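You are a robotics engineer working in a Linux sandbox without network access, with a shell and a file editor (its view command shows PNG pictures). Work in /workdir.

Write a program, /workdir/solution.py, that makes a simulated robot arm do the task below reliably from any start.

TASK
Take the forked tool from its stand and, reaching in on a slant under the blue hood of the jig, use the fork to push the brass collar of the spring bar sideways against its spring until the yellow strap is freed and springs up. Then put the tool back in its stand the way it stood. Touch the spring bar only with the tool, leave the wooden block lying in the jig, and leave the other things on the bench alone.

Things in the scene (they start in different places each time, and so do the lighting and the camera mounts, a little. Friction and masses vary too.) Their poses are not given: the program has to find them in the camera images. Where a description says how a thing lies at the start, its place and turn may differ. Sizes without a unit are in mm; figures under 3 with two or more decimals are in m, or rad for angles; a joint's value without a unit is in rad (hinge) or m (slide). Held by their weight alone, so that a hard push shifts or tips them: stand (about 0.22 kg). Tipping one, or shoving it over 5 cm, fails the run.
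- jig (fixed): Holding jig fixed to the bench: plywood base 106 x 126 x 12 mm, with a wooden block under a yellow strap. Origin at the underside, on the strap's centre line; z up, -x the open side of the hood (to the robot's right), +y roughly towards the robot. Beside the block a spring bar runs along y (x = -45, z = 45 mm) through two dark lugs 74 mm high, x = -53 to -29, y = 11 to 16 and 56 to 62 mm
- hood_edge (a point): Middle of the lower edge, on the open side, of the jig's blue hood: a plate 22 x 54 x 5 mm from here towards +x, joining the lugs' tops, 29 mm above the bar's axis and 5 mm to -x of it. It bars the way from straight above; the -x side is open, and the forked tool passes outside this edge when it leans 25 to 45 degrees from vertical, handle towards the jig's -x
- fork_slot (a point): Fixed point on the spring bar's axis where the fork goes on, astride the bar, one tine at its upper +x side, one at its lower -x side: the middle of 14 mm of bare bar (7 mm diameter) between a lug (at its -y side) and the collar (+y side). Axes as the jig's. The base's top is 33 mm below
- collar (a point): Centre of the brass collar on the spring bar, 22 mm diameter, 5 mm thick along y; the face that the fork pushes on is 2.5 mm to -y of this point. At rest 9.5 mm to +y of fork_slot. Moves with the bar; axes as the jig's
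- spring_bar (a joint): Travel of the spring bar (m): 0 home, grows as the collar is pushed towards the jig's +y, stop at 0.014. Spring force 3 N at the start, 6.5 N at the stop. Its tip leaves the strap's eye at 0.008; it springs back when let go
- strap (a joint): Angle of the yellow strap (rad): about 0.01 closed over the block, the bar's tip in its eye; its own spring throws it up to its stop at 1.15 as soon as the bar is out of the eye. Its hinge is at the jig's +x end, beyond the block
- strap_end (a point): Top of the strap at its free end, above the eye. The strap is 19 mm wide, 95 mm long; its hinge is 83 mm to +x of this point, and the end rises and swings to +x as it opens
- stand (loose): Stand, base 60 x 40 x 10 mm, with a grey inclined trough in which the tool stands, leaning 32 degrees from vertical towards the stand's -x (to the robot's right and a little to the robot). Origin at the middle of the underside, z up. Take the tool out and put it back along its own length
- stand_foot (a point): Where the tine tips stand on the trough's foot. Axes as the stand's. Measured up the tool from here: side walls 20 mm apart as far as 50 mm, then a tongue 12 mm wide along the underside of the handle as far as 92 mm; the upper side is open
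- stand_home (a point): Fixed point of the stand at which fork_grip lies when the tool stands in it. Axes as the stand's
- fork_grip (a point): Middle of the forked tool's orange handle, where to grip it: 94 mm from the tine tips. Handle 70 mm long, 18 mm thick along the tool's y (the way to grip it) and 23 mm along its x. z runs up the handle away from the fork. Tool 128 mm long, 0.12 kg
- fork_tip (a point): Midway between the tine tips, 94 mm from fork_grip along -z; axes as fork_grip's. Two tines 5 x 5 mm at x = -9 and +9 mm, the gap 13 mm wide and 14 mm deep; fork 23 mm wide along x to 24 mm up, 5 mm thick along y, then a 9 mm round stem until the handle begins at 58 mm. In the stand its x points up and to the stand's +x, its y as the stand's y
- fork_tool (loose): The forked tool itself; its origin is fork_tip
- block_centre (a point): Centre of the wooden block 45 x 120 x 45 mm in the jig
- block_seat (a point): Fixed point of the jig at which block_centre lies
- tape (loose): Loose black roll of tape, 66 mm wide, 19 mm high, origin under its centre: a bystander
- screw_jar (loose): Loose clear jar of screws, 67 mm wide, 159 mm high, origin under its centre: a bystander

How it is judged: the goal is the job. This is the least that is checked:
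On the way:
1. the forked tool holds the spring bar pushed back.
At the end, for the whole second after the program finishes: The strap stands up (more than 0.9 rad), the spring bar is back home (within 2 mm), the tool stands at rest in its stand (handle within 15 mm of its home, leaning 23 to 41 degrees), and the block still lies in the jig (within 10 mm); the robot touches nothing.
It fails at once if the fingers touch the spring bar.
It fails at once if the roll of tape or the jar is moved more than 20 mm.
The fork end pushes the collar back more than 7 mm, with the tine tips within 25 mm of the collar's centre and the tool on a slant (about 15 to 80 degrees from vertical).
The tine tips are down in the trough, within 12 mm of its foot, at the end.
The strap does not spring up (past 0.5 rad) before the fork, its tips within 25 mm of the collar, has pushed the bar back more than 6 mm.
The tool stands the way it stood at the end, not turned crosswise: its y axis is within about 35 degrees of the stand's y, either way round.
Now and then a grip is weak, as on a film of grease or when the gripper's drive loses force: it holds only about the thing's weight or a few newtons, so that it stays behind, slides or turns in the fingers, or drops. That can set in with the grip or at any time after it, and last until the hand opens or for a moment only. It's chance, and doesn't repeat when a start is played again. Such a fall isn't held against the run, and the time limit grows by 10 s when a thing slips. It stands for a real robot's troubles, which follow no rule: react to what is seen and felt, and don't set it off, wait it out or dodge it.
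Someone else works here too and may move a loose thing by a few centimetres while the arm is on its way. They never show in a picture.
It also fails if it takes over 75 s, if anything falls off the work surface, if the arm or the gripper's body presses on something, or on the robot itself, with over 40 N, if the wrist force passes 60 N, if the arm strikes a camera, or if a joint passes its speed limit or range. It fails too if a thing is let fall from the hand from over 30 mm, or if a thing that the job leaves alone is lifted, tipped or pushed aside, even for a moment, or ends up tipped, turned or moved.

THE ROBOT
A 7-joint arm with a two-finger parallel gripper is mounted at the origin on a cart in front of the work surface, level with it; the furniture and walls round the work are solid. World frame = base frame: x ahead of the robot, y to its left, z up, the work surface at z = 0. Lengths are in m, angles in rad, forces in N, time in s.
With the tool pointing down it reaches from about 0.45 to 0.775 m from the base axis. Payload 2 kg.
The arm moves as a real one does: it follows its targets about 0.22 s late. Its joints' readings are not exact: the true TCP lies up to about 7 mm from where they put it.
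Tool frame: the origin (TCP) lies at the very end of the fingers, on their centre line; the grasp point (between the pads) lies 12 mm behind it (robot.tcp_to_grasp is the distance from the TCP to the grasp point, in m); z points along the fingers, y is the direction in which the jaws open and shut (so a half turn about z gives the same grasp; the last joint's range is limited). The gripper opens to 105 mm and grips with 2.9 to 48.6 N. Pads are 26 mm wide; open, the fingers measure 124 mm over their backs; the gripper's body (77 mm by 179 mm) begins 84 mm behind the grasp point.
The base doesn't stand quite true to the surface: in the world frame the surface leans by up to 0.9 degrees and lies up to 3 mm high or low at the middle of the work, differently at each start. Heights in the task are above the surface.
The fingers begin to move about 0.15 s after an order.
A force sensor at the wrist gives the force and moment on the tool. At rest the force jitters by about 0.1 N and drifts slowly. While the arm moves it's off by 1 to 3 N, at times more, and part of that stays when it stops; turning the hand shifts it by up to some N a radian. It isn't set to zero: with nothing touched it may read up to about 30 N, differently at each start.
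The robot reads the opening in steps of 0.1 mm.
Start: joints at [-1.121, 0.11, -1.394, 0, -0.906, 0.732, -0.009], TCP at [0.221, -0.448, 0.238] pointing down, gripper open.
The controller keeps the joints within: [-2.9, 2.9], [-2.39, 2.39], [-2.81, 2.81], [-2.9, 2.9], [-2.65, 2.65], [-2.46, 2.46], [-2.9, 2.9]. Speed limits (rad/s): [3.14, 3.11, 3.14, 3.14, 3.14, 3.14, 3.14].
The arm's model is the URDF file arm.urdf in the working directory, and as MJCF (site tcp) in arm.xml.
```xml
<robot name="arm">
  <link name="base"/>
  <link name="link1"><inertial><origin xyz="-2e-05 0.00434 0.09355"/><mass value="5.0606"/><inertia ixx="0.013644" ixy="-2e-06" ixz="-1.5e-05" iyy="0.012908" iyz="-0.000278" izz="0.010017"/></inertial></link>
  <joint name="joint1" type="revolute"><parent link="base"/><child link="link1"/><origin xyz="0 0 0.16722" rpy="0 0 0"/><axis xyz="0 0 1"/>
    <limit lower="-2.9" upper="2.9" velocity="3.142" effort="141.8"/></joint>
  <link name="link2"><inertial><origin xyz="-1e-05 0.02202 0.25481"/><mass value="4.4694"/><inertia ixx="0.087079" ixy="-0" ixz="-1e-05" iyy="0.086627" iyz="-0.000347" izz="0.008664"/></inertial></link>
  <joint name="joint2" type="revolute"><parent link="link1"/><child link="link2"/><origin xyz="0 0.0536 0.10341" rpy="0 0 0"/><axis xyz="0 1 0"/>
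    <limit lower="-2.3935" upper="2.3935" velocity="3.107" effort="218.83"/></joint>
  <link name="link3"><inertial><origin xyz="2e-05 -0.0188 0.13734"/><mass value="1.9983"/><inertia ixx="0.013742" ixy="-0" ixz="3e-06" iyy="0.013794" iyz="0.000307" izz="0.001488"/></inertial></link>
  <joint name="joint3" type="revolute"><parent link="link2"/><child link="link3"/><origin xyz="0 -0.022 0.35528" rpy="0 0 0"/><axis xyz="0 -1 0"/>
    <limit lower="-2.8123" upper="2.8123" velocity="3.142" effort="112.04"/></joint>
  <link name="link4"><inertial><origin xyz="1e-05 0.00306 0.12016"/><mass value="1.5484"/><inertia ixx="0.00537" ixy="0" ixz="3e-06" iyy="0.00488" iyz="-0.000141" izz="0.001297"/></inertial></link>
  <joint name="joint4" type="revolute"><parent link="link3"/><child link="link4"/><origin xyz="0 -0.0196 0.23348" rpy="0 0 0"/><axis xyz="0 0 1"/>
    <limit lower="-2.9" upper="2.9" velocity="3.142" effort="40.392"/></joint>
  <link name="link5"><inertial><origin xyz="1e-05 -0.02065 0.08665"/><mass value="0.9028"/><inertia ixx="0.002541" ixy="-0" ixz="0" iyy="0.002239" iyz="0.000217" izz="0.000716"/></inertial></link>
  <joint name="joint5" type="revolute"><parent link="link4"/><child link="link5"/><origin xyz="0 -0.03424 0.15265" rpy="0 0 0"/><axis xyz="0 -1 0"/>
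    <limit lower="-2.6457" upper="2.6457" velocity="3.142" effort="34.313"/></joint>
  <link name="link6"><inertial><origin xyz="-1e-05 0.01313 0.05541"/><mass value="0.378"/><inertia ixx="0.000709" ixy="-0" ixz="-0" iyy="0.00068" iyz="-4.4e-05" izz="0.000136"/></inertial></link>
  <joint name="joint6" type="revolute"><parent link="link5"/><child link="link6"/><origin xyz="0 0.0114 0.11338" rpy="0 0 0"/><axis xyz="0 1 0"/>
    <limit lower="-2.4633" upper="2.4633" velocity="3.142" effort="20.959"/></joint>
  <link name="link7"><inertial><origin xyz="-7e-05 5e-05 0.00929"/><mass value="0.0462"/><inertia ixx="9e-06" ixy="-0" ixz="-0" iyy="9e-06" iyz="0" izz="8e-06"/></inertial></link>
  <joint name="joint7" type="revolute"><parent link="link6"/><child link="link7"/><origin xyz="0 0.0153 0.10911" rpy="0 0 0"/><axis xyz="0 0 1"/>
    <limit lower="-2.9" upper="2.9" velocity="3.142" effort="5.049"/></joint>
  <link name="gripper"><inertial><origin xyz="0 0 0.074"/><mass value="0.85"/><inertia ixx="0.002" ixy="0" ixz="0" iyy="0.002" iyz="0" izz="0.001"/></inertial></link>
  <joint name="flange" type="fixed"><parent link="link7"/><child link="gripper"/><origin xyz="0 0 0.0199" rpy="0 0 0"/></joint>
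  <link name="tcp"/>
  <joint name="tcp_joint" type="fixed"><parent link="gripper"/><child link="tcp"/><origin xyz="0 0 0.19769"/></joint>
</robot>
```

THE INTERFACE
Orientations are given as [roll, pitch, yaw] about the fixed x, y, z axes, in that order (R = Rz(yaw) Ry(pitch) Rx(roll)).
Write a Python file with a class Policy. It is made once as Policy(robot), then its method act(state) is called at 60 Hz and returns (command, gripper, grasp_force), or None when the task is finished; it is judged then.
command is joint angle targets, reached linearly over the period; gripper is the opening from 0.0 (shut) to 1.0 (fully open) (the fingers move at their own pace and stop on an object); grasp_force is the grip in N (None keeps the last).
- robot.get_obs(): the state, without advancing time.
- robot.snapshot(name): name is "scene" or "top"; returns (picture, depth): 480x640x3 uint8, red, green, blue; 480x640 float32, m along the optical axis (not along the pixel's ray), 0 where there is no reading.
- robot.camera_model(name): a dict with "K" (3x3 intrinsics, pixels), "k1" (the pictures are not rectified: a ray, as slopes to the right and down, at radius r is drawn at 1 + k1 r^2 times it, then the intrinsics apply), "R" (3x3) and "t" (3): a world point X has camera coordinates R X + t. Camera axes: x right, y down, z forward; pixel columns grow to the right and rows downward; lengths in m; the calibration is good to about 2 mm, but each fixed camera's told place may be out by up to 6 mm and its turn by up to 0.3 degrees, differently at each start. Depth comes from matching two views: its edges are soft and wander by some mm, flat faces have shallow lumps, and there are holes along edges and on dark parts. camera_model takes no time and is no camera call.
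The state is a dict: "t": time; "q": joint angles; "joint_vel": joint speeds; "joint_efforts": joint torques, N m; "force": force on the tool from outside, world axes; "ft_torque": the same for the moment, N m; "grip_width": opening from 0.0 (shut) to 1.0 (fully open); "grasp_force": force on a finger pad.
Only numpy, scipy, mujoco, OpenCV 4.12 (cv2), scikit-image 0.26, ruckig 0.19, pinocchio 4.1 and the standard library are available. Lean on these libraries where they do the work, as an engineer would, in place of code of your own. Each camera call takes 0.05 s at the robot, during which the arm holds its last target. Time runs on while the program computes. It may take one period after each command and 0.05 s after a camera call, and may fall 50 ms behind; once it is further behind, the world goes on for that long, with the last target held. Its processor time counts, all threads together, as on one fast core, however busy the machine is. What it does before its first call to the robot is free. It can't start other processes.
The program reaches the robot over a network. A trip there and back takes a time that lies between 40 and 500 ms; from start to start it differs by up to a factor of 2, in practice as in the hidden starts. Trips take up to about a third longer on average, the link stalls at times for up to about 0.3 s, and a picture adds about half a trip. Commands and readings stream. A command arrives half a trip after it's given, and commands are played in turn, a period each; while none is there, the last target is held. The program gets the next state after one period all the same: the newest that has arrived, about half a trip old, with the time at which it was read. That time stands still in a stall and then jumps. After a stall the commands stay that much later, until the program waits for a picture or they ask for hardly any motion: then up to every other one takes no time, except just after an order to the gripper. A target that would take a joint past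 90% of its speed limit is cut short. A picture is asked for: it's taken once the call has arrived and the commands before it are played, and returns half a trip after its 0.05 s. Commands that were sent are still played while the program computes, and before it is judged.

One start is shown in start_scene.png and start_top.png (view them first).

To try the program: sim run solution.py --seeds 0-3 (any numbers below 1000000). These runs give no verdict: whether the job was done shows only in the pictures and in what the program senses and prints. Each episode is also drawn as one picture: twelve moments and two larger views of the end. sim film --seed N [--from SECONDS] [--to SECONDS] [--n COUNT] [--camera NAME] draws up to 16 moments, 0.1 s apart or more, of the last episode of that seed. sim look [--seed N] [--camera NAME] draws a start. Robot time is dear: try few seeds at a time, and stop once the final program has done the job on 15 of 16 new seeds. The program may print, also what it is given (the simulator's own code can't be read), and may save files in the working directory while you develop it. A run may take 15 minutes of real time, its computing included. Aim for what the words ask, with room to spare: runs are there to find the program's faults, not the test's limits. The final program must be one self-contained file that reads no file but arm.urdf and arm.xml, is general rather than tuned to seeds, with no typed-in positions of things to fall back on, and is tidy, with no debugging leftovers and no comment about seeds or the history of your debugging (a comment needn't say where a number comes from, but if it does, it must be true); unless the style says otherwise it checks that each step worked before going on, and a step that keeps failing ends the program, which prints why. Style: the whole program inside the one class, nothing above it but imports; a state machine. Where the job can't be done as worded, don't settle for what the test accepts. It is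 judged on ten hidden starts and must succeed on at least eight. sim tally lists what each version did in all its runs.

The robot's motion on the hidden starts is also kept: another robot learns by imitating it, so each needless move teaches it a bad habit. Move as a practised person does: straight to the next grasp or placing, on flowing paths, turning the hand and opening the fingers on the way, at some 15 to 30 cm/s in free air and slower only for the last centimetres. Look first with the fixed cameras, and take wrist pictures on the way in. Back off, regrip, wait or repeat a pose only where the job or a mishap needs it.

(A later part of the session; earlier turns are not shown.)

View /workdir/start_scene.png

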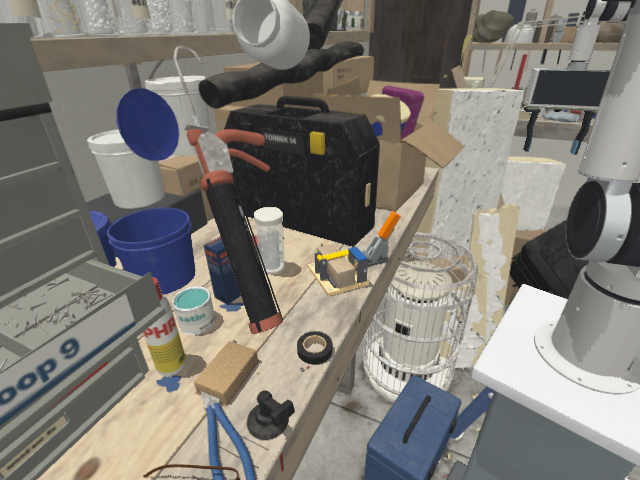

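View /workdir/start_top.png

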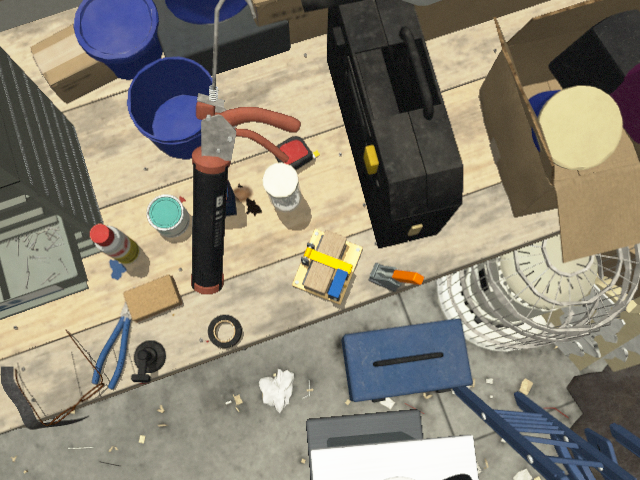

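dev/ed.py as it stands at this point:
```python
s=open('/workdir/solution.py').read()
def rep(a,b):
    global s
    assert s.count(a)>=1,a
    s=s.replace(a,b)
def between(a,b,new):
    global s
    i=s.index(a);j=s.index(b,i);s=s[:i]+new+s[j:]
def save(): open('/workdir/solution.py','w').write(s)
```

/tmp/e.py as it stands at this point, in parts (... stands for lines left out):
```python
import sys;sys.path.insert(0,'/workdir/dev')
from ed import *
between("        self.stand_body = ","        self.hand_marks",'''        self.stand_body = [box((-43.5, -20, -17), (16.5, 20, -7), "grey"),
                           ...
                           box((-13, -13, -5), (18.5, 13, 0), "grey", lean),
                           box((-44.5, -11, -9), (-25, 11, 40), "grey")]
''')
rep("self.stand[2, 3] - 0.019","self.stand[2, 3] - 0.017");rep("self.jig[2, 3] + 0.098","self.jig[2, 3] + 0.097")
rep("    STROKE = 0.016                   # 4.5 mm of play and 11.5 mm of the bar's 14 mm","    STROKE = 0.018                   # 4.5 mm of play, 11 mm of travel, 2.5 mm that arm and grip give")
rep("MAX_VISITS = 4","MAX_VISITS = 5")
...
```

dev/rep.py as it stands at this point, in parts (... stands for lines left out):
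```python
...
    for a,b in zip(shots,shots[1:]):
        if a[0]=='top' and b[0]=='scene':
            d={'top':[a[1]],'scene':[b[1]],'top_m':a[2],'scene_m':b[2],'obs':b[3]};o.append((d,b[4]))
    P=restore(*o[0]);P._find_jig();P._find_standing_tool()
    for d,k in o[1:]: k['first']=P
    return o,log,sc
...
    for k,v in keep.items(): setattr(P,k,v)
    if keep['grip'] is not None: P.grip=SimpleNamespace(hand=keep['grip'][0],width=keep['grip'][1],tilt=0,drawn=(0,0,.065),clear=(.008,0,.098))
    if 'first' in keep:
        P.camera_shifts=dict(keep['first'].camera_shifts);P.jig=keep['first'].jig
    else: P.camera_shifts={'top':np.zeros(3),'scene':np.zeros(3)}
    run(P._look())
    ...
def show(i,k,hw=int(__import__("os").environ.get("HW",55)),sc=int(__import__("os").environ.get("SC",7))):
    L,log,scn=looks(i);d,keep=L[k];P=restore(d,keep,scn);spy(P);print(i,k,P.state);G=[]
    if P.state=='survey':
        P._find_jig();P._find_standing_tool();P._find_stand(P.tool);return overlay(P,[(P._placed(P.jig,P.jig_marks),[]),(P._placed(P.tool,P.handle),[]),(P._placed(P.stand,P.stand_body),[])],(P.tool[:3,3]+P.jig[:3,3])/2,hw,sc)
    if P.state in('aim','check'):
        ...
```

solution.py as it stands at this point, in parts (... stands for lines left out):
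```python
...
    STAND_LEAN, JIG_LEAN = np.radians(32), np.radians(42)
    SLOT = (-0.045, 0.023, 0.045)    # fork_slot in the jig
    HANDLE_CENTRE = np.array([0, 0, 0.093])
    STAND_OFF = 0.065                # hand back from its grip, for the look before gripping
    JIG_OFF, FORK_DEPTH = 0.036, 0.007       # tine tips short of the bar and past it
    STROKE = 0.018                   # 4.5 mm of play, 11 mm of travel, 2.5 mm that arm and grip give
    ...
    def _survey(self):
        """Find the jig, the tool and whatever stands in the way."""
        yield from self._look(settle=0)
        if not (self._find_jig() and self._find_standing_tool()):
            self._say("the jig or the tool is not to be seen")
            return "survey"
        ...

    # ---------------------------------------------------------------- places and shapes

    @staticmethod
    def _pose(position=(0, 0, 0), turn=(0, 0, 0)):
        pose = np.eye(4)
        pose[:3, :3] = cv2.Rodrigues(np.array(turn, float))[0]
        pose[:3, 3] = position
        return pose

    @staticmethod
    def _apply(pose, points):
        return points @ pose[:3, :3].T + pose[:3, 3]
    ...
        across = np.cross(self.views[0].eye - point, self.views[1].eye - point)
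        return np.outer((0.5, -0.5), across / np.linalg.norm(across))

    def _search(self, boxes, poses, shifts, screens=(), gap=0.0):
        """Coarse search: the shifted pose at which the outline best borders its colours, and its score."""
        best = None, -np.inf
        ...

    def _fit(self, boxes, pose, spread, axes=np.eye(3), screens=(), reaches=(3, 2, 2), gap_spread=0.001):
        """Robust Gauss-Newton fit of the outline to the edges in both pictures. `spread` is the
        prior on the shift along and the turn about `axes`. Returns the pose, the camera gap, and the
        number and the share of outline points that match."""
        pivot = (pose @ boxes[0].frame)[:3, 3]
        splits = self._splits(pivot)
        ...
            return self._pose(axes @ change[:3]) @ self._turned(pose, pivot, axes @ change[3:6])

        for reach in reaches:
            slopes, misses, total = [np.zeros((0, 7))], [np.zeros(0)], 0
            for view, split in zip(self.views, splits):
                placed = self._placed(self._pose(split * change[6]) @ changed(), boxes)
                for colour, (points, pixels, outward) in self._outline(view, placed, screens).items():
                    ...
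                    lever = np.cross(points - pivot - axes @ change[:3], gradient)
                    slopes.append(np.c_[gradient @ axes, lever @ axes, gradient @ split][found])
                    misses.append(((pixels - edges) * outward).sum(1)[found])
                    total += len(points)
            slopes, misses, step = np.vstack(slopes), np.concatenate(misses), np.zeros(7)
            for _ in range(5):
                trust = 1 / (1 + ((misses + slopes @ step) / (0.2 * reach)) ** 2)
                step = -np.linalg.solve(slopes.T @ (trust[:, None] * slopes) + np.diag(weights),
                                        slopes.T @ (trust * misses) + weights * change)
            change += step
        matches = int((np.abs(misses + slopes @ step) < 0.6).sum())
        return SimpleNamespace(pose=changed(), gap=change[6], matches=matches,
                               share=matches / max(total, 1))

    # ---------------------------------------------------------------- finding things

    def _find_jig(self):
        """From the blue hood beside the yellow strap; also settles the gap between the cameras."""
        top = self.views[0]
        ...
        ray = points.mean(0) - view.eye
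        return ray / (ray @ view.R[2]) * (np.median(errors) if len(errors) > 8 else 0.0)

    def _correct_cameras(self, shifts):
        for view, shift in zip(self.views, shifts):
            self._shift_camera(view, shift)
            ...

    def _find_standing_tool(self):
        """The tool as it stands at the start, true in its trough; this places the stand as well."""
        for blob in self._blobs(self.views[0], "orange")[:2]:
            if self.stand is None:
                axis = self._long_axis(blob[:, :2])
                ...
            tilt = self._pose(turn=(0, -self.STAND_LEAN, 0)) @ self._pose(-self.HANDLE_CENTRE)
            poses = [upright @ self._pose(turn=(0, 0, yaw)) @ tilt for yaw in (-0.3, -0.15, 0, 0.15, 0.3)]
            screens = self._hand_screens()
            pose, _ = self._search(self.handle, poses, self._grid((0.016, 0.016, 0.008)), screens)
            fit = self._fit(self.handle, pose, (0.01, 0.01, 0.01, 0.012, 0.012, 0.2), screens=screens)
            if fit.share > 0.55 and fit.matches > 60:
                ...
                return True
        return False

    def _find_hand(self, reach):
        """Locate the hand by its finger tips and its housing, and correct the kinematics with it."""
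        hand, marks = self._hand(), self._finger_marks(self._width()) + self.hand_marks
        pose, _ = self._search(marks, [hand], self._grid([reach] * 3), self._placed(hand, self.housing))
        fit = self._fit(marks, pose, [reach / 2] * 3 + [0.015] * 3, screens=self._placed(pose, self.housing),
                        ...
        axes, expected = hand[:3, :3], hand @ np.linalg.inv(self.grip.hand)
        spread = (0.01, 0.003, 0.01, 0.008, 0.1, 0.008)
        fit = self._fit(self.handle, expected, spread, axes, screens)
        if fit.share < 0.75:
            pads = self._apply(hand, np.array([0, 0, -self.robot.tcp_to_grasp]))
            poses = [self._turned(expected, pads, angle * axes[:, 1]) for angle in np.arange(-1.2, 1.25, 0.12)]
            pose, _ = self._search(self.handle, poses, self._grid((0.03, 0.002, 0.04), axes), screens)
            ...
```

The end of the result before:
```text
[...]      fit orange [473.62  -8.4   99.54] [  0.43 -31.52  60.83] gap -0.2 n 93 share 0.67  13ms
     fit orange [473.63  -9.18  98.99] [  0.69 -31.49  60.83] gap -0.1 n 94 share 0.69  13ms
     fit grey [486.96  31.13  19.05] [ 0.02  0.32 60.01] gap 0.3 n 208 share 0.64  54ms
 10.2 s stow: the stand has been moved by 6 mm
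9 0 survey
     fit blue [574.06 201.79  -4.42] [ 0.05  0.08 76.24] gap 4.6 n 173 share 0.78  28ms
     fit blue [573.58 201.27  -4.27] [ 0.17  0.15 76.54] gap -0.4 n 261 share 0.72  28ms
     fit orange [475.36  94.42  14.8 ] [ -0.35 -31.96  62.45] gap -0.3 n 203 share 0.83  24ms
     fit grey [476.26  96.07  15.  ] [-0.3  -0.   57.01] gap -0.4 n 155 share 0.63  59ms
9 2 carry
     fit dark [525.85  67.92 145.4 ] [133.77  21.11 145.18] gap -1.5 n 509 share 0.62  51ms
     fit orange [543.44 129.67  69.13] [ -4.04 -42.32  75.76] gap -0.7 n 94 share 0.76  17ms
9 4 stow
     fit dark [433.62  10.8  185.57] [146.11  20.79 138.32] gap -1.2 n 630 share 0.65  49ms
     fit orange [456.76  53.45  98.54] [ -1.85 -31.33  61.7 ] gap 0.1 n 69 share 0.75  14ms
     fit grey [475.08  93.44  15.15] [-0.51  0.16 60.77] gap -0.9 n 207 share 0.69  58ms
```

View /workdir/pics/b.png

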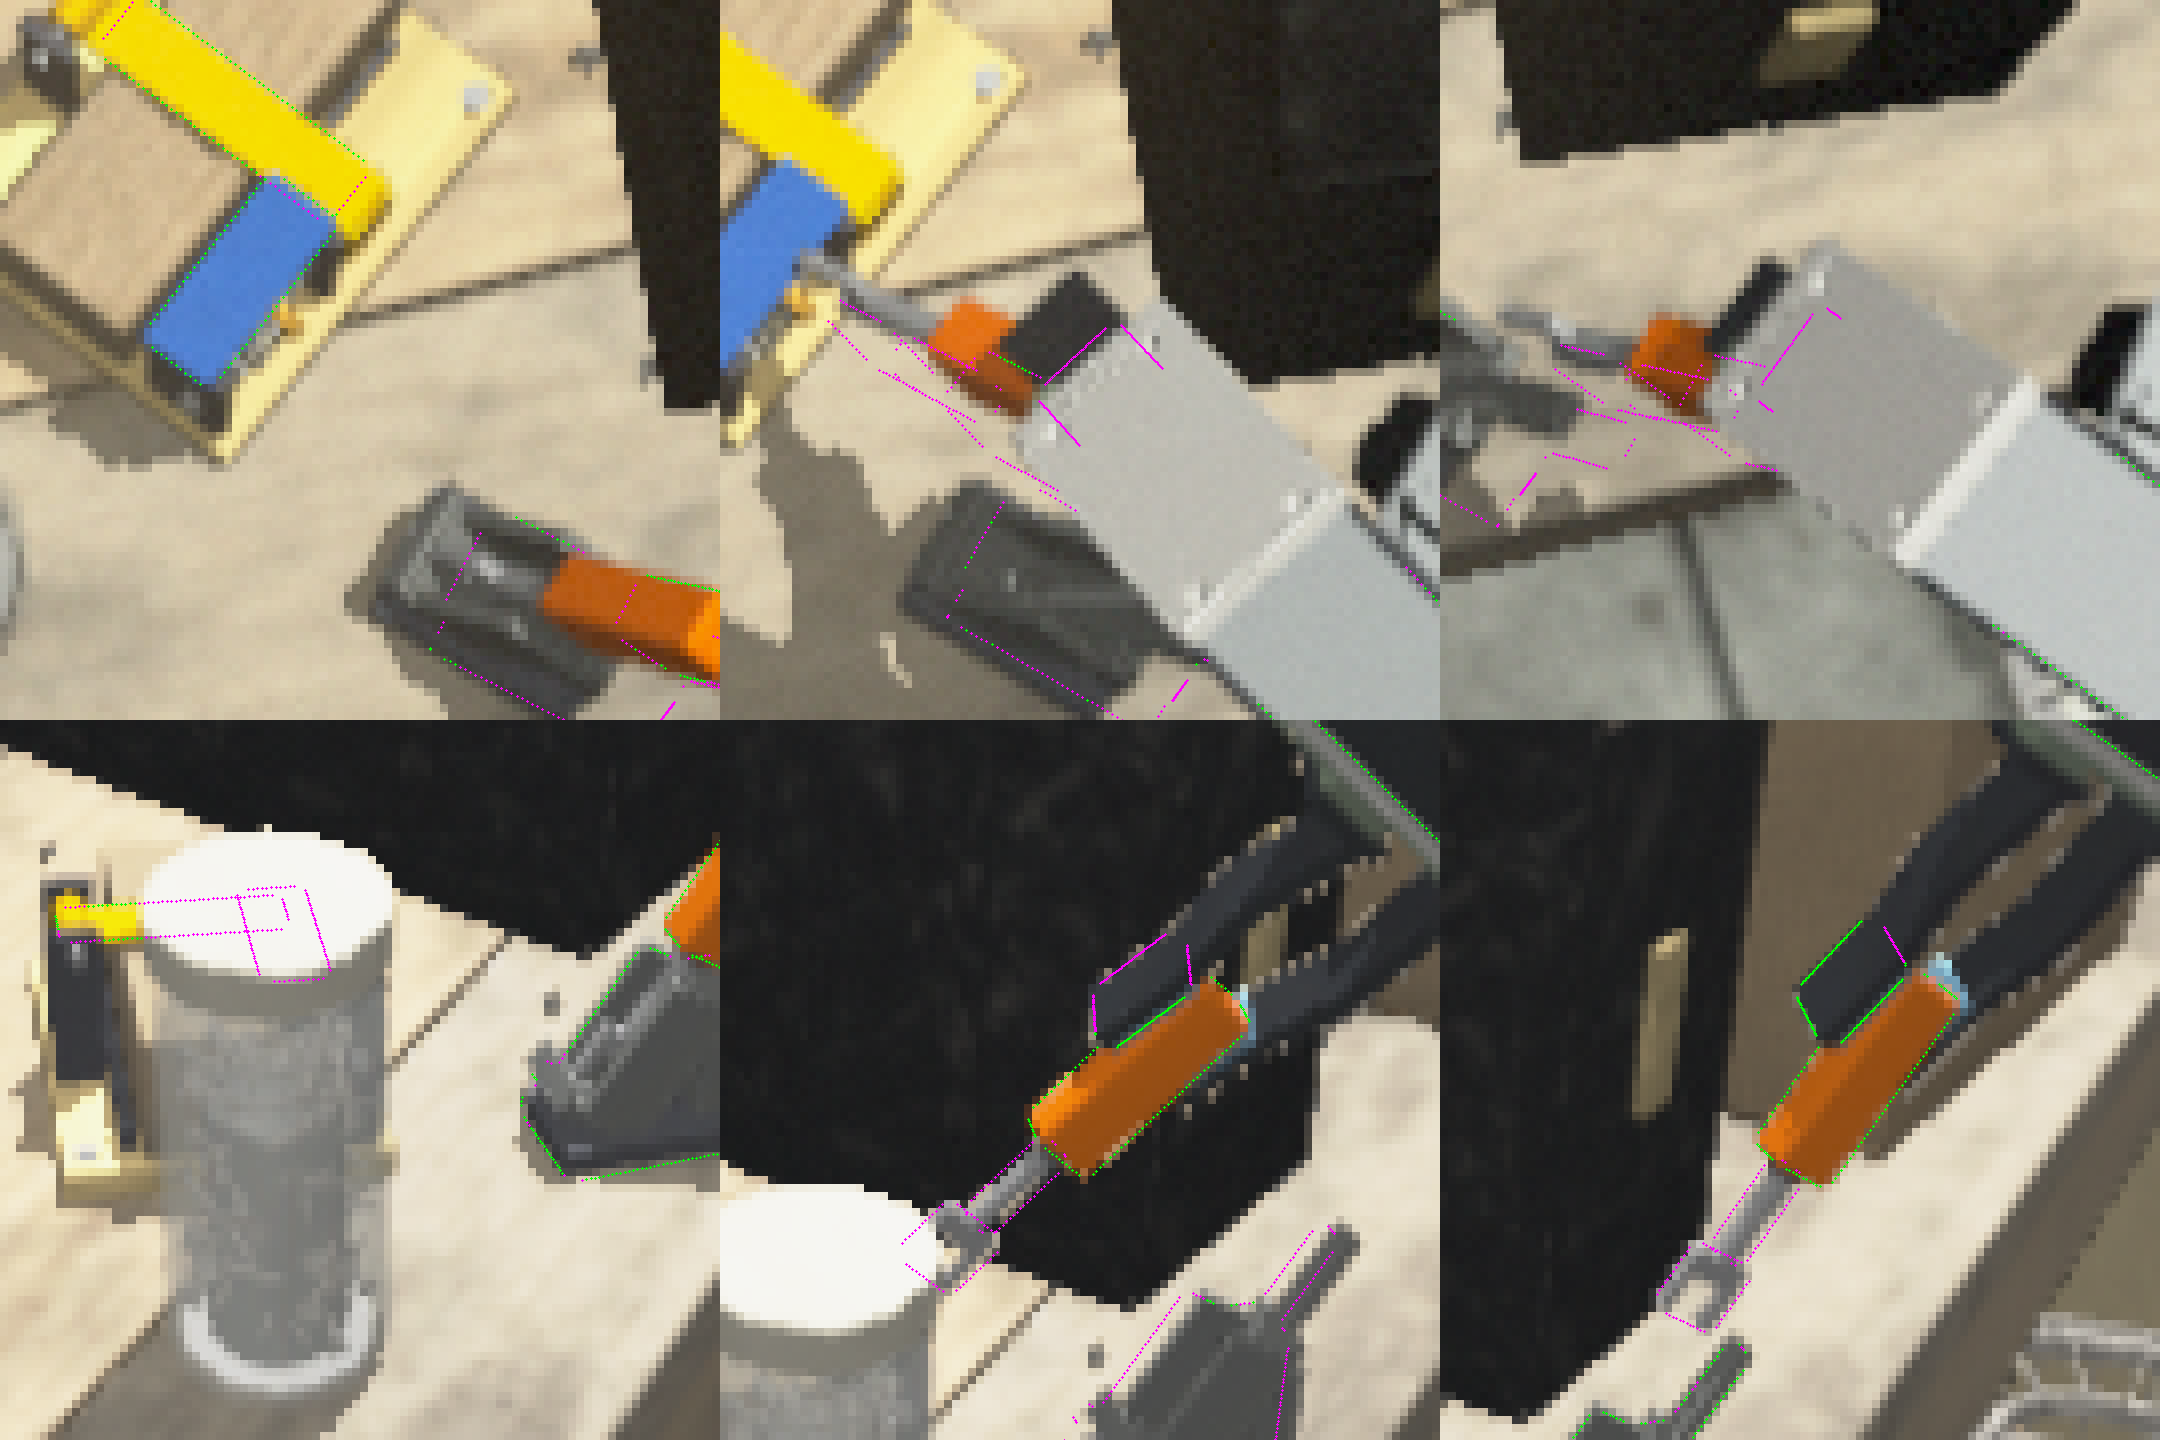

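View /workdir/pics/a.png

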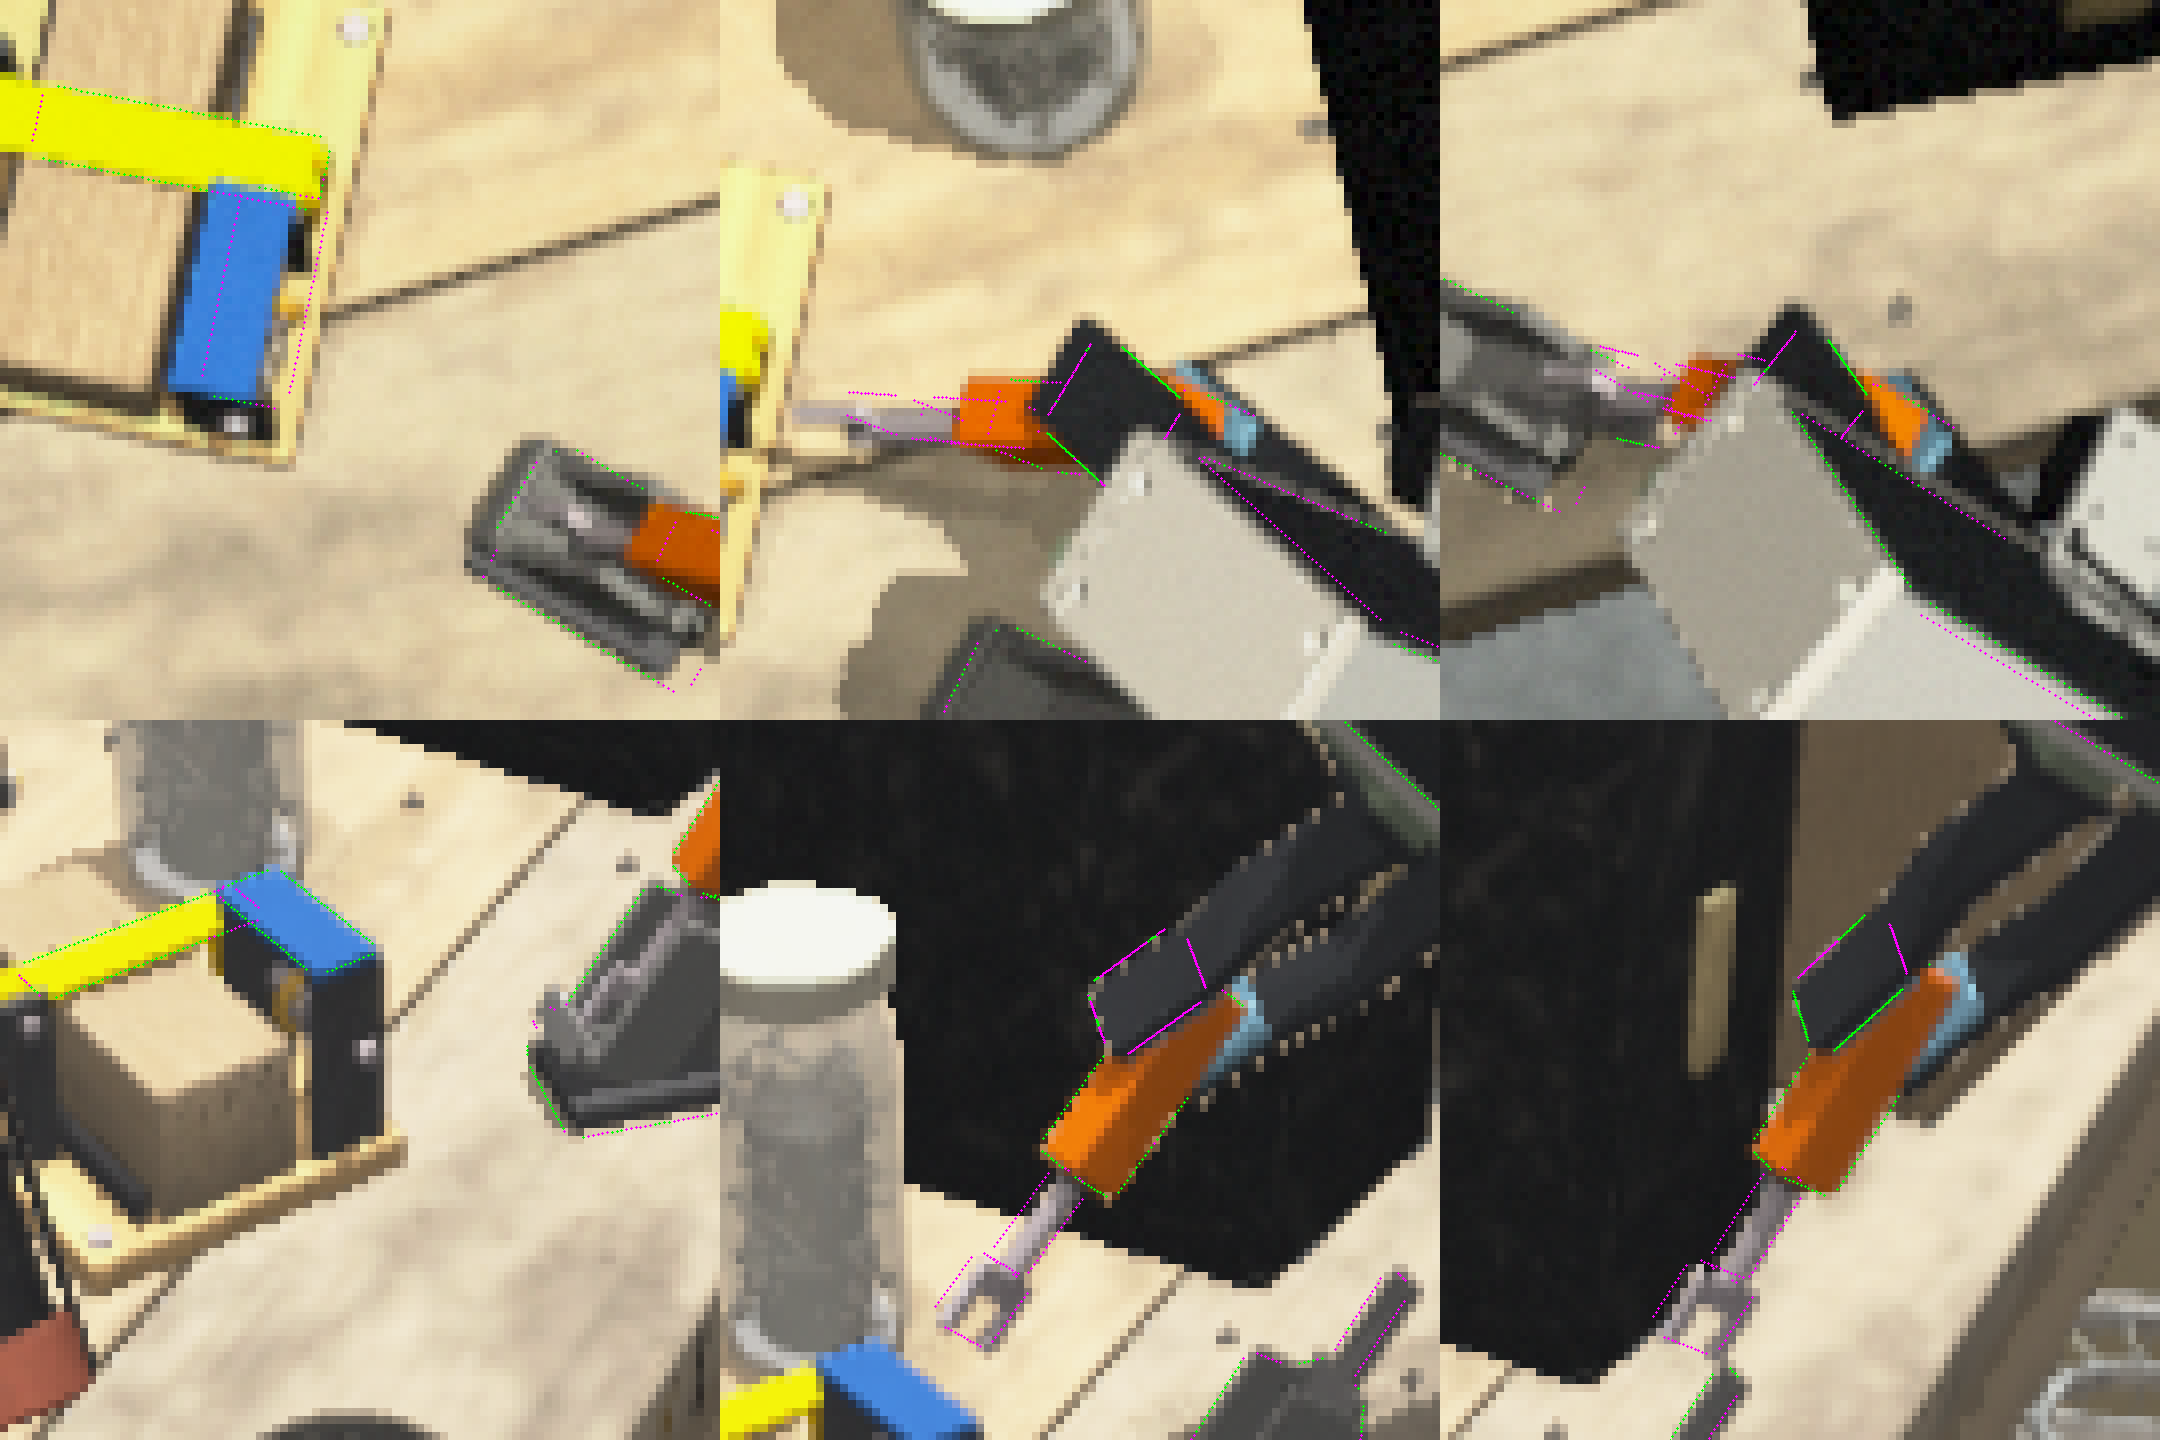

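```bash
cd /workdir; cat > /tmp/e.py <<'E'
import sys;sys.path.insert(0,'/workdir/dev')
from ed import *
between("    def _search(self","    @staticmethod\n    def _grid",'''    def _search(self, boxes, poses, shifts, screens=(), gaps=(0.0,)):
        """Coarse search for the shifted pose whose outline best borders its colours. Returns that
        pose and its score for each trial gap between the cameras."""
        best = [(None, -np.inf)] * len(gaps)
        for pose in poses:
            centre = (pose @ boxes[0].frame)[:3, 3]
            scores = np.zeros((len(gaps), len(shifts)))
            for view, split in zip(self.views, self._splits(centre)):
                scale = (self._project(view, centre + 1e-3 * np.eye(3)) - self._project(view, centre)) / 1e-3
                moves = np.int32(np.round(shifts @ scale + np.outer(gaps, split @ scale)[:, None]))
                span = np.abs(moves).max()
                heat = np.zeros((2 * span + 1, 2 * span + 1))
                for colour, (_, pixels, outward) in self._outline(view, self._placed(pose, boxes), screens).items():
                    corner = np.floor(pixels.min(0)) - 3
                    size = np.int32(pixels.max(0) - corner + 4)
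                    template = np.zeros(size[::-1], np.float32)
                    for sign in (1, -1):
                        x, y = np.int32(np.round(pixels - sign * 1.3 * outward - corner)).T
                        np.add.at(template, (y, x), sign)
                    window = cv2.getRectSubPix(view.masks[colour], tuple(size + 2 * span), tuple(corner + (size - 1) / 2))
                    heat += cv2.matchTemplate(window, template, cv2.TM_CCORR)
                scores += heat[moves[..., 1] + span, moves[..., 0] + span]
            for i, score in enumerate(scores):
                if score.max() > best[i][1]:
                    best[i] = self._pose(shifts[score.argmax()]) @ pose, score.max()
        return best

    def _best_pose(self, boxes, poses, shifts, screens):
        return self._search(boxes, poses, shifts, screens)[0][0]

''')
rep("pose, _ = self._search(","pose = self._best_pose(")
rep("slopes, misses, total = [np.zeros((0, 7))], [np.zeros(0)], 0","slopes, misses, seen_by, totals = [np.zeros((0, 7))], [np.zeros(0)], [], np.zeros(2)")
rep("for view, split in zip(self.views, splits):","for camera, (view, split) in enumerate(zip(self.views, splits)):")
rep("                    total += len(points)\n","                    seen_by += [camera] * int(found.sum())\n                    totals[camera] += len(points)\n")
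between("        matches = int((np.abs","    # ------",'''        matches = np.bincount(np.int32(seen_by)[np.abs(misses + slopes @ step) < 0.6], minlength=2)
        return SimpleNamespace(pose=changed(), gap=change[6], matches=matches.sum(),
                               share=matches.sum() / max(totals.sum(), 1),
                               least_share=((matches + 5) / (totals + 5)).min())

''')
rep('''Returns the pose, the camera gap, and the
        number and the share of outline points that match."""''','''Returns the pose, the camera gap, and the
        number and share of outline points that match, in all and in the poorer picture."""''')
between("    def _find_jig(self)","    def _correct_cameras",'''    def _find_jig_and_tool(self):
        """The first sight of both. The one that both cameras see better brings the cameras into
        agreement; the jig's height is also read off the bench, in case one of them can't see it."""
        jig, tool = self._guess_jig(), self._guess_standing_tool()
        if jig is None or tool is None:
            return False
        gaps, shifts = np.linspace(-0.03, 0.03, 21), self._grid((0.02, 0.02, 0.024))
        jigs = self._search(self.jig_marks, [jig], shifts, self._placed(jig, self.strap_screen), gaps)
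        tools = self._search(self.handle, [tool], shifts, gaps=gaps)
        gap, (jig, _), (tool, _) = max(zip(gaps, jigs, tools), key=lambda option: option[1][1] + option[2][1])
        self._correct_cameras(gap * self._splits(jig[:3, 3]))

        def fit_jig(height_spread, gap_spread):
            return self._fit(self.jig_marks, jig, (0.02, 0.02, height_spread, 0.008, 0.008, 0.2),
                             screens=self._placed(jig, self.strap_screen), gap_spread=gap_spread)

        fit = fit_jig(0.02, 0.02)
        base = fit.pose[:3, 3]
        if fit.least_share < 0.65:
            by_tool = self._fit(self.handle, tool, self.STANDING_SPREAD, reaches=(4, 3, 2, 2), gap_spread=0.02)
            if by_tool.least_share > fit.least_share:
                fit, base = by_tool, by_tool.pose[:3, 3] - (0, 0, self.FOOT_HEIGHT)
        self._correct_cameras(fit.gap * self._splits(base) + [self._range_error(view, base) for view in self.views])
        jig[:3, 3] += self._range_error(self.views[0], jig[:3, 3])
        fit = fit_jig(0.0015, 0.0005)
        self.jig = fit.pose
        return fit.share > 0.45 and self._find_standing_tool()

    def _guess_jig(self):
        """From the blue hood beside the yellow strap."""
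        for strap, hood in itertools.product(self._blobs(self.views[0], "yellow"), self._blobs(self.views[0], "blue")):
            centre = np.median(hood, 0)
            to_strap = (np.median(strap, 0) - centre)[:2]
            if 0.035 < np.linalg.norm(to_strap) < 0.07:
                axis = self._long_axis(strap[:, :2])
                axis *= np.sign(axis @ to_strap)
                return self._pose(centre, (0, 0, np.arctan2(axis[1], axis[0]))) @ np.linalg.inv(self.jig_marks[0].frame)
        return None

    def _guess_standing_tool(self):
        """From the orange handle, which rises towards the stand's -x."""
        blobs = self._blobs(self.views[0], "orange")
        if not blobs:
            return None
        centre = np.median(blobs[0], 0) - (0, 0, 0.008)
        if self.tool is not None:
            return self._pose(centre - self._apply(self.tool, self.HANDLE_CENTRE)) @ self.tool
        rising = np.cov(blobs[0].T)[2, :2]
        axis = self._long_axis(blobs[0][:, :2])
        axis *= -np.sign(axis @ rising)
        upright = self._pose(centre, (0, 0, np.arctan2(axis[1], axis[0])))
        return upright @ self._pose(turn=(0, -self.STAND_LEAN, 0)) @ self._pose(-self.HANDLE_CENTRE)

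    def _range_error(self, view, base):
        """How much further along its ray a camera's depth puts the bench round a thing's base."""
        ring = np.array([(r * np.cos(a), r * np.sin(a), 0) for r in (0.09, 0.105, 0.12) for a in np.arange(0, 6.28, 0.1)])
        points = base + ring
        errors = self._sample(view.depth, self._project(view, points)[None])[0] - (points @ view.R[2] + view.t[2])
        errors = errors[np.abs(errors) < 0.03]
        errors = errors[np.abs(errors - np.median(errors)) < 0.007]
        ray = base - view.eye
        return ray / (ray @ view.R[2]) * (np.median(errors) if len(errors) > 20 else 0.0)

''')
between("        for blob in self._blobs(self.views[0], \"orange\")[:2]:","    def _find_hand",'''        guess, screens = self._guess_standing_tool(), self._hand_screens()
        if guess is None:
            return False
        centre = self._apply(guess, self.HANDLE_CENTRE)
        poses = [self._turned(guess, centre, (0, 0, yaw)) for yaw in (-0.3, -0.15, 0, 0.15, 0.3)]
        pose = self._best_pose(self.handle, poses, self._grid((0.018, 0.018, 0.02)), screens)
        fit = self._fit(self.handle, pose, self.STANDING_SPREAD, screens=screens)
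        if fit.share < 0.5 or fit.matches < 60:
            return False
        self.tool, self.in_stand = fit.pose, True
        self.stand = fit.pose @ self._pose(turn=(0, self.STAND_LEAN, 0))
        return True

''')
rep("if not (self._find_jig() and self._find_standing_tool()):","if not self._find_jig_and_tool():")
rep("    STAND_OFF =","    FOOT_HEIGHT = 0.017              # of the trough's foot above the bench\n    STANDING_SPREAD = (0.01, 0.01, 0.01, 0.012, 0.012, 0.2)    # prior for the tool in its stand\n    STAND_OFF =")
rep("self.stand[2, 3] - 0.017","self.stand[2, 3] - self.FOOT_HEIGHT")
rep("if fit.share < 0.75:\n            pads","if fit.least_share < 0.7:\n            pads")
save()
s=open('/workdir/dev/rep.py').read().replace("P._find_jig();P._find_standing_tool()","P._find_jig_and_tool()").replace("P.jig=keep['first'].jig","P.jig=keep['first'].jig")
open('/workdir/dev/rep.py','w').write(s)
E
python3 /tmp/e.py; cat > dev/all.py <<'E'
from rep import *
import os
for i in map(int,sys.argv[1:]):
    L,_,sc=looks(i);P0=restore(*L[0]);f=P0._fit;fs=[]
    def g(*a,**k): r=f(*a,**k);fs.append('%s %.2f/%.2f g%.1f'%(a[0][0].colour[0],r.share,r.least_share,r.gap*1e3));return r
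    P0._fit=g;t=time.time();ok=P0._find_jig_and_tool();t=time.time()-t;P0._follow_jar()
    print(i,ok,'%.2fs'%t,fs,'jig',pp(P0.jig),'foot z %.1f'%(1e3*(P0.stand[2,3]-P0.jig[2,3])),P0.camera_shifts['top']*1e3,P0.camera_shifts['scene']*1e3,P0.jar is not None)
    for d,k in L[1:5]:
        P=restore(d,k,sc);P._say=lambda t:None;f=P._fit;fs=[];P._fit=g;P.stand=P0.stand;o=''
        if P.state=='aim' and not P.disturbed:
            P.tool=P0.tool;P._find_hand(.018);P._find_standing_tool();o='tool moved '+pp(np.linalg.inv(P0.tool)@P.tool);P0.stand=P.stand
        elif P.state in('carry','insert','push','stow'):
            P._find_hand(.018);r=P._find_held_tool();o='tip in hand %s'%(np.linalg.inv(P.grip.hand)[:3,3]*1e3)
            if P.state=='stow':P._find_stand();o+=' stand moved '+pp(np.linalg.inv(P0.stand)@P.stand)
            else:o+=' in slot '+pp(np.linalg.inv(P._at_slot())@P._hand()@np.linalg.inv(P.grip.hand))
        else: continue
        print('     ',P.state,fs,o)
E
OMP_NUM_THREADS=1 python3 dev/all.py 1 2 3 4 6 7 8 9 10 11 12 13
```

```text
1 True 0.12s ['b 0.91/0.90 g0.6', 'b 0.90/0.89 g0.1', 'o 1.00/1.00 g0.1'] jig [567.64 195.69  -1.23] [ 0.11  0.09 73.61] foot z 17.9 [1.84 2.39 6.7 ] [-7.98  1.58  4.17] False
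      aim ['d 0.79/0.75 g1.5', 'o 0.99/0.98 g0.5'] tool moved [-0.11 -0.57  0.09] [-0.29 -0.12  0.05]
      carry ['d 0.72/0.62 g-0.1', 'd 0.74/0.65 g1.4', 'o 0.96/0.93 g0.8'] tip in hand [25.26 -0.76 94.9 ] in slot [-1.23 -4.46 37.62] [-1.93 -0.17  0.26]
      stow ['d 0.76/0.73 g0.1', 'd 0.80/0.77 g0.3', 'o 1.00/1.00 g0.6', 'g 0.79/0.69 g-0.1'] tip in hand [20.79 -0.99 95.38] stand moved [-3.6   1.22  0.04] [ 0.  0. -0.]
2 True 0.16s ['b 0.85/0.82 g-1.8', 'b 0.88/0.87 g0.1', 'o 0.99/0.98 g-0.4'] jig [532.69 214.48 -13.2 ] [-0.06  0.02 73.  ] foot z 18.2 [-1.51  0.26 17.09] [-7.21  3.25  5.51] True
      aim ['d 0.81/0.75 g0.2', 'o 0.98/0.95 g-0.1'] tool moved [-0.14 -0.4  -0.01] [-0.11 -0.18  0.61]
      carry ['d 0.69/0.62 g0.4', 'd 0.72/0.63 g0.3', 'o 0.97/0.96 g0.0'] tip in hand [29.31 -1.09 94.18] in slot [-2.76 -3.41 36.97] [-1.59  0.21  1.06]
      stow ['d 0.90/0.88 g0.5', 'd 0.90/0.89 g0.6', 'o 0.98/0.96 g0.2', 'g 0.78/0.67 g-0.3'] tip in hand [23.08 -1.21 94.19] stand moved [-3.48  1.28 -0.01] [0. 0. 0.]
3 True 0.18s ['b 0.89/0.89 g-1.4', 'b 0.89/0.89 g-0.1', 'o 1.00/0.99 g0.5'] jig [482.62 213.45   2.58] [ 0.23  0.15 82.62] foot z 17.5 [-0.07 -0.22 -4.33] [ 3.83 -3.02 -3.91] False
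      aim ['d 0.80/0.77 g1.0', 'o 1.00/1.00 g0.7'] tool moved [-0.51 -0.72  0.01] [-0.39  0.17 -0.02]
      carry ['d 0.83/0.82 g0.4', 'd 0.88/0.83 g0.2', 'o 0.98/0.96 g0.6'] tip in hand [22.   -0.55 99.01] in slot [ 2.62 -0.63 37.87] [-0.72 -0.07  0.11]
      stow ['d 0.93/0.92 g0.1', 'd 0.93/0.91 g0.1', 'o 0.93/0.90 g0.7', 'g 0.78/0.67 g0.5'] tip in hand [22.08 -0.05 99.16] stand moved [0.99 0.96 0.  ] [0. 0. 0.]
4 True 0.16s ['b 0.89/0.89 g1.8', 'b 0.89/0.88 g0.1', 'o 0.99/0.98 g-0.1'] jig [479.11 148.85  -8.59] [-0.14  0.01 75.72] foot z 19.2 [-2.7  -1.41  3.94] [-1.8   5.77  5.02] True
      aim ['d 0.83/0.75 g0.5', 'o 1.00/1.00 g-0.1'] tool moved [-0.05  0.02 -0.02] [ 0.08 -0.03  1.21]
      carry ['d 0.73/0.66 g-0.0', 'd 0.77/0.71 g-0.2', 'o 0.99/0.99 g-0.1'] tip in hand [-4.61 -0.46 82.56] in slot [-2.68 -0.08 33.39] [-0.16  0.33 -0.  ]
      stow ['d 0.77/0.70 g0.3', 'd 0.80/0.71 g-0.2', 'o 0.99/0.97 g0.1', 'g 0.81/0.81 g0.1'] tip in hand [-3.44 -0.95 82.07] stand moved [ 0.06  0.25 -0.13] [0. 0. 0.]
6 True 0.21s ['b 0.90/0.90 g0.6', 'b 0.90/0.90 g0.0', 'o 0.96/0.93 g0.8'] jig [478.82 220.27   6.42] [ 0.25  0.17 76.39] foot z 20.2 [  0.43  -0.19 -13.3 ] [ 3.33 -1.06 -2.2 ] True
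      aim ['d 0.74/0.67 g1.3', 'o 0.99/0.98 g1.1'] tool moved [-0.89 -0.87  0.02] [-0.56  0.41 -0.53]
      carry ['d 0.75/0.71 g0.5', 'd 0.73/0.68 g1.2', 'o 0.97/0.96 g1.0'] tip in hand [27.46 -1.16 97.95] in slot [-1.21 -3.14 35.54] [-0.54  0.35 -0.27]
      stow ['d 0.81/0.78 g2.2', 'd 0.83/0.81 g3.0', 'o 0.83/0.59 g1.8', 'o 0.80/0.41 g1.4', 'o 0.79/0.49 g1.7', 'g 0.84/0.76 g1.4'] tip in hand [27.63 -0.34 97.22] stand moved [-0.59  0.04 -0.13] [0. 0. 0.]
7 True 0.16s ['b 0.91/0.90 g-0.5', 'b 0.92/0.90 g0.2', 'o 0.97/0.94 g0.7'] jig [570.28  82.15  -7.  ] [ 0.19  0.24 62.94] foot z 19.6 [3.04 2.78 4.3 ] [-10.26   4.87   5.8 ] True
      aim ['d 0.76/0.71 g1.4', 'o 0.99/0.99 g1.3'] tool moved [-0.72 -0.64  0.11] [-0.15  0.06  0.02]
      carry ['d 0.77/0.73 g1.6', 'd 0.82/0.75 g1.7', 'o 0.95/0.92 g1.4'] tip in hand [26.34 -1.37 98.64] in slot [-0.06 -5.89 37.81] [-2.18  0.08 -0.55]
      stow ['d 0.86/0.79 g-0.1', 'd 0.91/0.91 g0.0', 'o 0.96/0.93 g0.6', 'g 0.84/0.74 g0.7'] tip in hand [23.32 -0.44 97.72] stand moved [-0.46  0.82 -0.07] [ 0.  0. -0.]
8 True 0.19s ['b 0.91/0.91 g1.5', 'b 0.90/0.88 g0.1', 'o 0.96/0.96 g-0.5'] jig [598.21 184.18  -5.25] [ 0.11 -0.03 63.06] foot z 16.3 [-0.05  1.16  7.16] [-5.83  2.03  3.46] True
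      aim ['d 0.82/0.77 g0.4', 'o 0.97/0.95 g-0.1'] tool moved [-0.15 -0.95  0.13] [-0.61 -0.02 -0.31]
      carry ['d 0.76/0.76 g-0.3', 'd 0.76/0.76 g-0.3', 'o 0.99/0.99 g0.2'] tip in hand [27.48 -0.82 98.12] in slot [-0.12 -2.63 36.77] [-1.05 -0.26 -0.11]
      stow ['d 0.92/0.92 g0.5', 'd 0.92/0.92 g0.7', 'o 0.99/0.99 g0.5', 'g 0.85/0.81 g-0.5'] tip in hand [22.45 -0.82 98.09] stand moved [ 1.1   0.66 -0.02] [-0.  0. -0.]
9 True 0.16s ['b 0.82/0.75 g5.6', 'b 0.75/0.60 g-0.6', 'o 0.87/0.76 g-1.1'] jig [574.3  208.47  -3.05] [ 0.29  0.21 76.35] foot z 18.9 [-4.9  -3.62  0.73] [2.03 5.65 3.72] False
      aim ['d 0.65/0.64 g-2.3', 'o 0.86/0.71 g-1.3'] tool moved [ 0.2  -0.75  0.09] [-0.81  0.23 -0.89]
      carry ['d 0.65/0.64 g-3.3', 'd 0.62/0.60 g-3.4', 'o 0.83/0.69 g-1.0', 'o 0.83/0.69 g-1.0', 'o 0.80/0.60 g-0.4'] tip in hand [50.57 -6.16 86.21] in slot [-9.77 -9.46 45.62] [-3.88 -0.31  0.53]
      insert ['d 0.72/0.61 g-2.4', 'd 0.70/0.63 g-2.9', 'o 0.78/0.60 g-0.8', 'o 0.76/0.57 g-1.0', 'o 0.81/0.63 g-0.6'] tip in hand [44.38 -7.17 87.13] in slot [-4.94 -0.83 39.5 ] [-0.41 -0.53  0.16]
      stow ['d 0.61/0.50 g-1.9', 'd 0.67/0.56 g-1.2', 'o 0.76/0.41 g0.3', 'o 0.78/0.44 g0.2', 'o 0.78/0.43 g0.1', 'g 0.74/0.65 g-0.8'] tip in hand [43.84 -2.97 89.34] stand moved [-2.21  0.02  0.05] [-0.  0. -0.]
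10 True 0.16s ['b 0.90/0.89 g-0.0', 'b 0.90/0.89 g0.0', 'o 0.80/0.68 g-0.0'] jig [482.18 214.03   1.24] [-0.05  0.1  68.69] foot z 21.6 [1.13 0.81 0.86] [-1.42 -0.64 -0.04] False
      aim ['d 0.61/0.48 g0.9', 'o 0.82/0.68 g-0.1'] tool moved [-0.35 -0.15 -0.02] [-0.09  0.24  0.96]
      carry ['d 0.61/0.58 g-0.1', 'd 0.65/0.64 g-0.2', 'o 0.94/0.92 g-0.0'] tip in hand [77.29 -0.   73.29] in slot [-1.52 -4.95 33.47] [-1.25  0.59 -0.33]
      stow ['d 0.54/0.47 g0.9', 'd 0.57/0.54 g1.7', 'o 0.82/0.76 g1.3', 'g 0.64/0.63 g-0.1'] tip in hand [78.35  1.34 70.73] stand moved [-7.88 -0.74 -0.11] [0. 0. 0.]
11 True 0.19s ['b 0.71/0.65 g0.1', 'b 0.72/0.66 g0.1', 'o 0.98/0.96 g-0.2'] jig [479.16 163.82  -0.87] [-0.3   0.22 74.75] foot z 20.9 [-0.13 -0.04  0.55] [-4.04  4.59  4.68] True
      aim ['d 0.88/0.85 g-0.2', 'o 1.00/0.99 g0.2'] tool moved [-0.32 -0.57  0.  ] [-0.16 -0.12  0.49]
      carry ['d 0.76/0.68 g-0.4', 'd 0.77/0.68 g-0.3', 'o 0.96/0.93 g0.9'] tip in hand [29.31 -0.72 97.3 ] in slot [ 0.48 -0.65 35.96] [0.25 0.05 0.47]
      stow ['d 0.93/0.93 g-0.5', 'd 0.94/0.93 g-0.5', 'o 0.95/0.86 g0.7', 'g 0.79/0.73 g0.7'] tip in hand [29.19 -0.32 97.33] stand moved [ 0.06  2.34 -0.03] [ 0.01 -0.05 -4.38]
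12 True 0.18s ['b 0.90/0.90 g1.1', 'b 0.88/0.89 g0.1', 'o 0.98/0.96 g-0.6'] jig [499.08 185.99  -9.69] [-0.04 -0.01 75.63] foot z 19.3 [-2.45 -0.85 10.81] [-5.4   6.83  7.31] True
      aim ['d 0.62/0.59 g-0.2', 'o 0.97/0.94 g-0.4'] tool moved [0.08 0.05 0.12] [-0.09 -0.04  0.33]
      carry ['d 0.68/0.67 g-1.1', 'd 0.65/0.65 g-1.1', 'o 0.98/0.98 g-0.2'] tip in hand [68.36 -1.8  80.91] in slot [ 5.61 -3.45 32.28] [-0.09 -0.64  1.13]
      stow ['d 0.67/0.66 g-1.3', 'd 0.66/0.62 g-0.2', 'o 0.99/0.97 g0.4', 'g 0.59/0.61 g-0.0'] tip in hand [69.07  0.04 81.31] stand moved [-6.79  1.41  0.03] [0. 0. 0.]
13 True 0.22s ['b 0.52/0.13 g-0.0', 'o 0.96/0.93 g-0.8', 'b 0.51/0.17 g-0.1', 'o 0.96/0.93 g-0.1'] jig [609.17 116.2    7.8 ] [ 0.17  0.19 52.68] foot z 20.1 [ 3.1   1.85 -2.46] [ 0.28 -6.2  -4.27] True
      aim ['d 0.82/0.79 g-0.5', 'o 1.00/1.00 g0.2'] tool moved [-0.74 -0.75  0.03] [-0.36  0.21 -0.26]
      carry ['d 0.57/0.43 g0.6', 'd 0.52/0.34 g-1.1', 'o 1.00/1.00 g0.3'] tip in hand [32.37  1.35 89.95] in slot [ 7.98  4.67 31.74] [-0.21 -0.46  0.12]
      stow ['d 0.92/0.91 g-1.5', 'd 0.93/0.92 g-1.5', 'o 0.92/0.82 g-0.2', 'g 0.84/0.80 g0.5'] tip in hand [33.88  0.15 93.6 ] stand moved [-5.8   0.58 -0.19] [-0.  0.  0.]
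      stow ['d 0.91/0.88 g-0.4', 'd 0.91/0.82 g-0.4', 'o 0.99/0.99 g0.1', 'g 0.86/0.81 g-0.7'] tip in hand [29.56  0.57 93.54] stand moved [19.36  0.03  0.2 ] [ -0.04  -0.06 -16.13]
```

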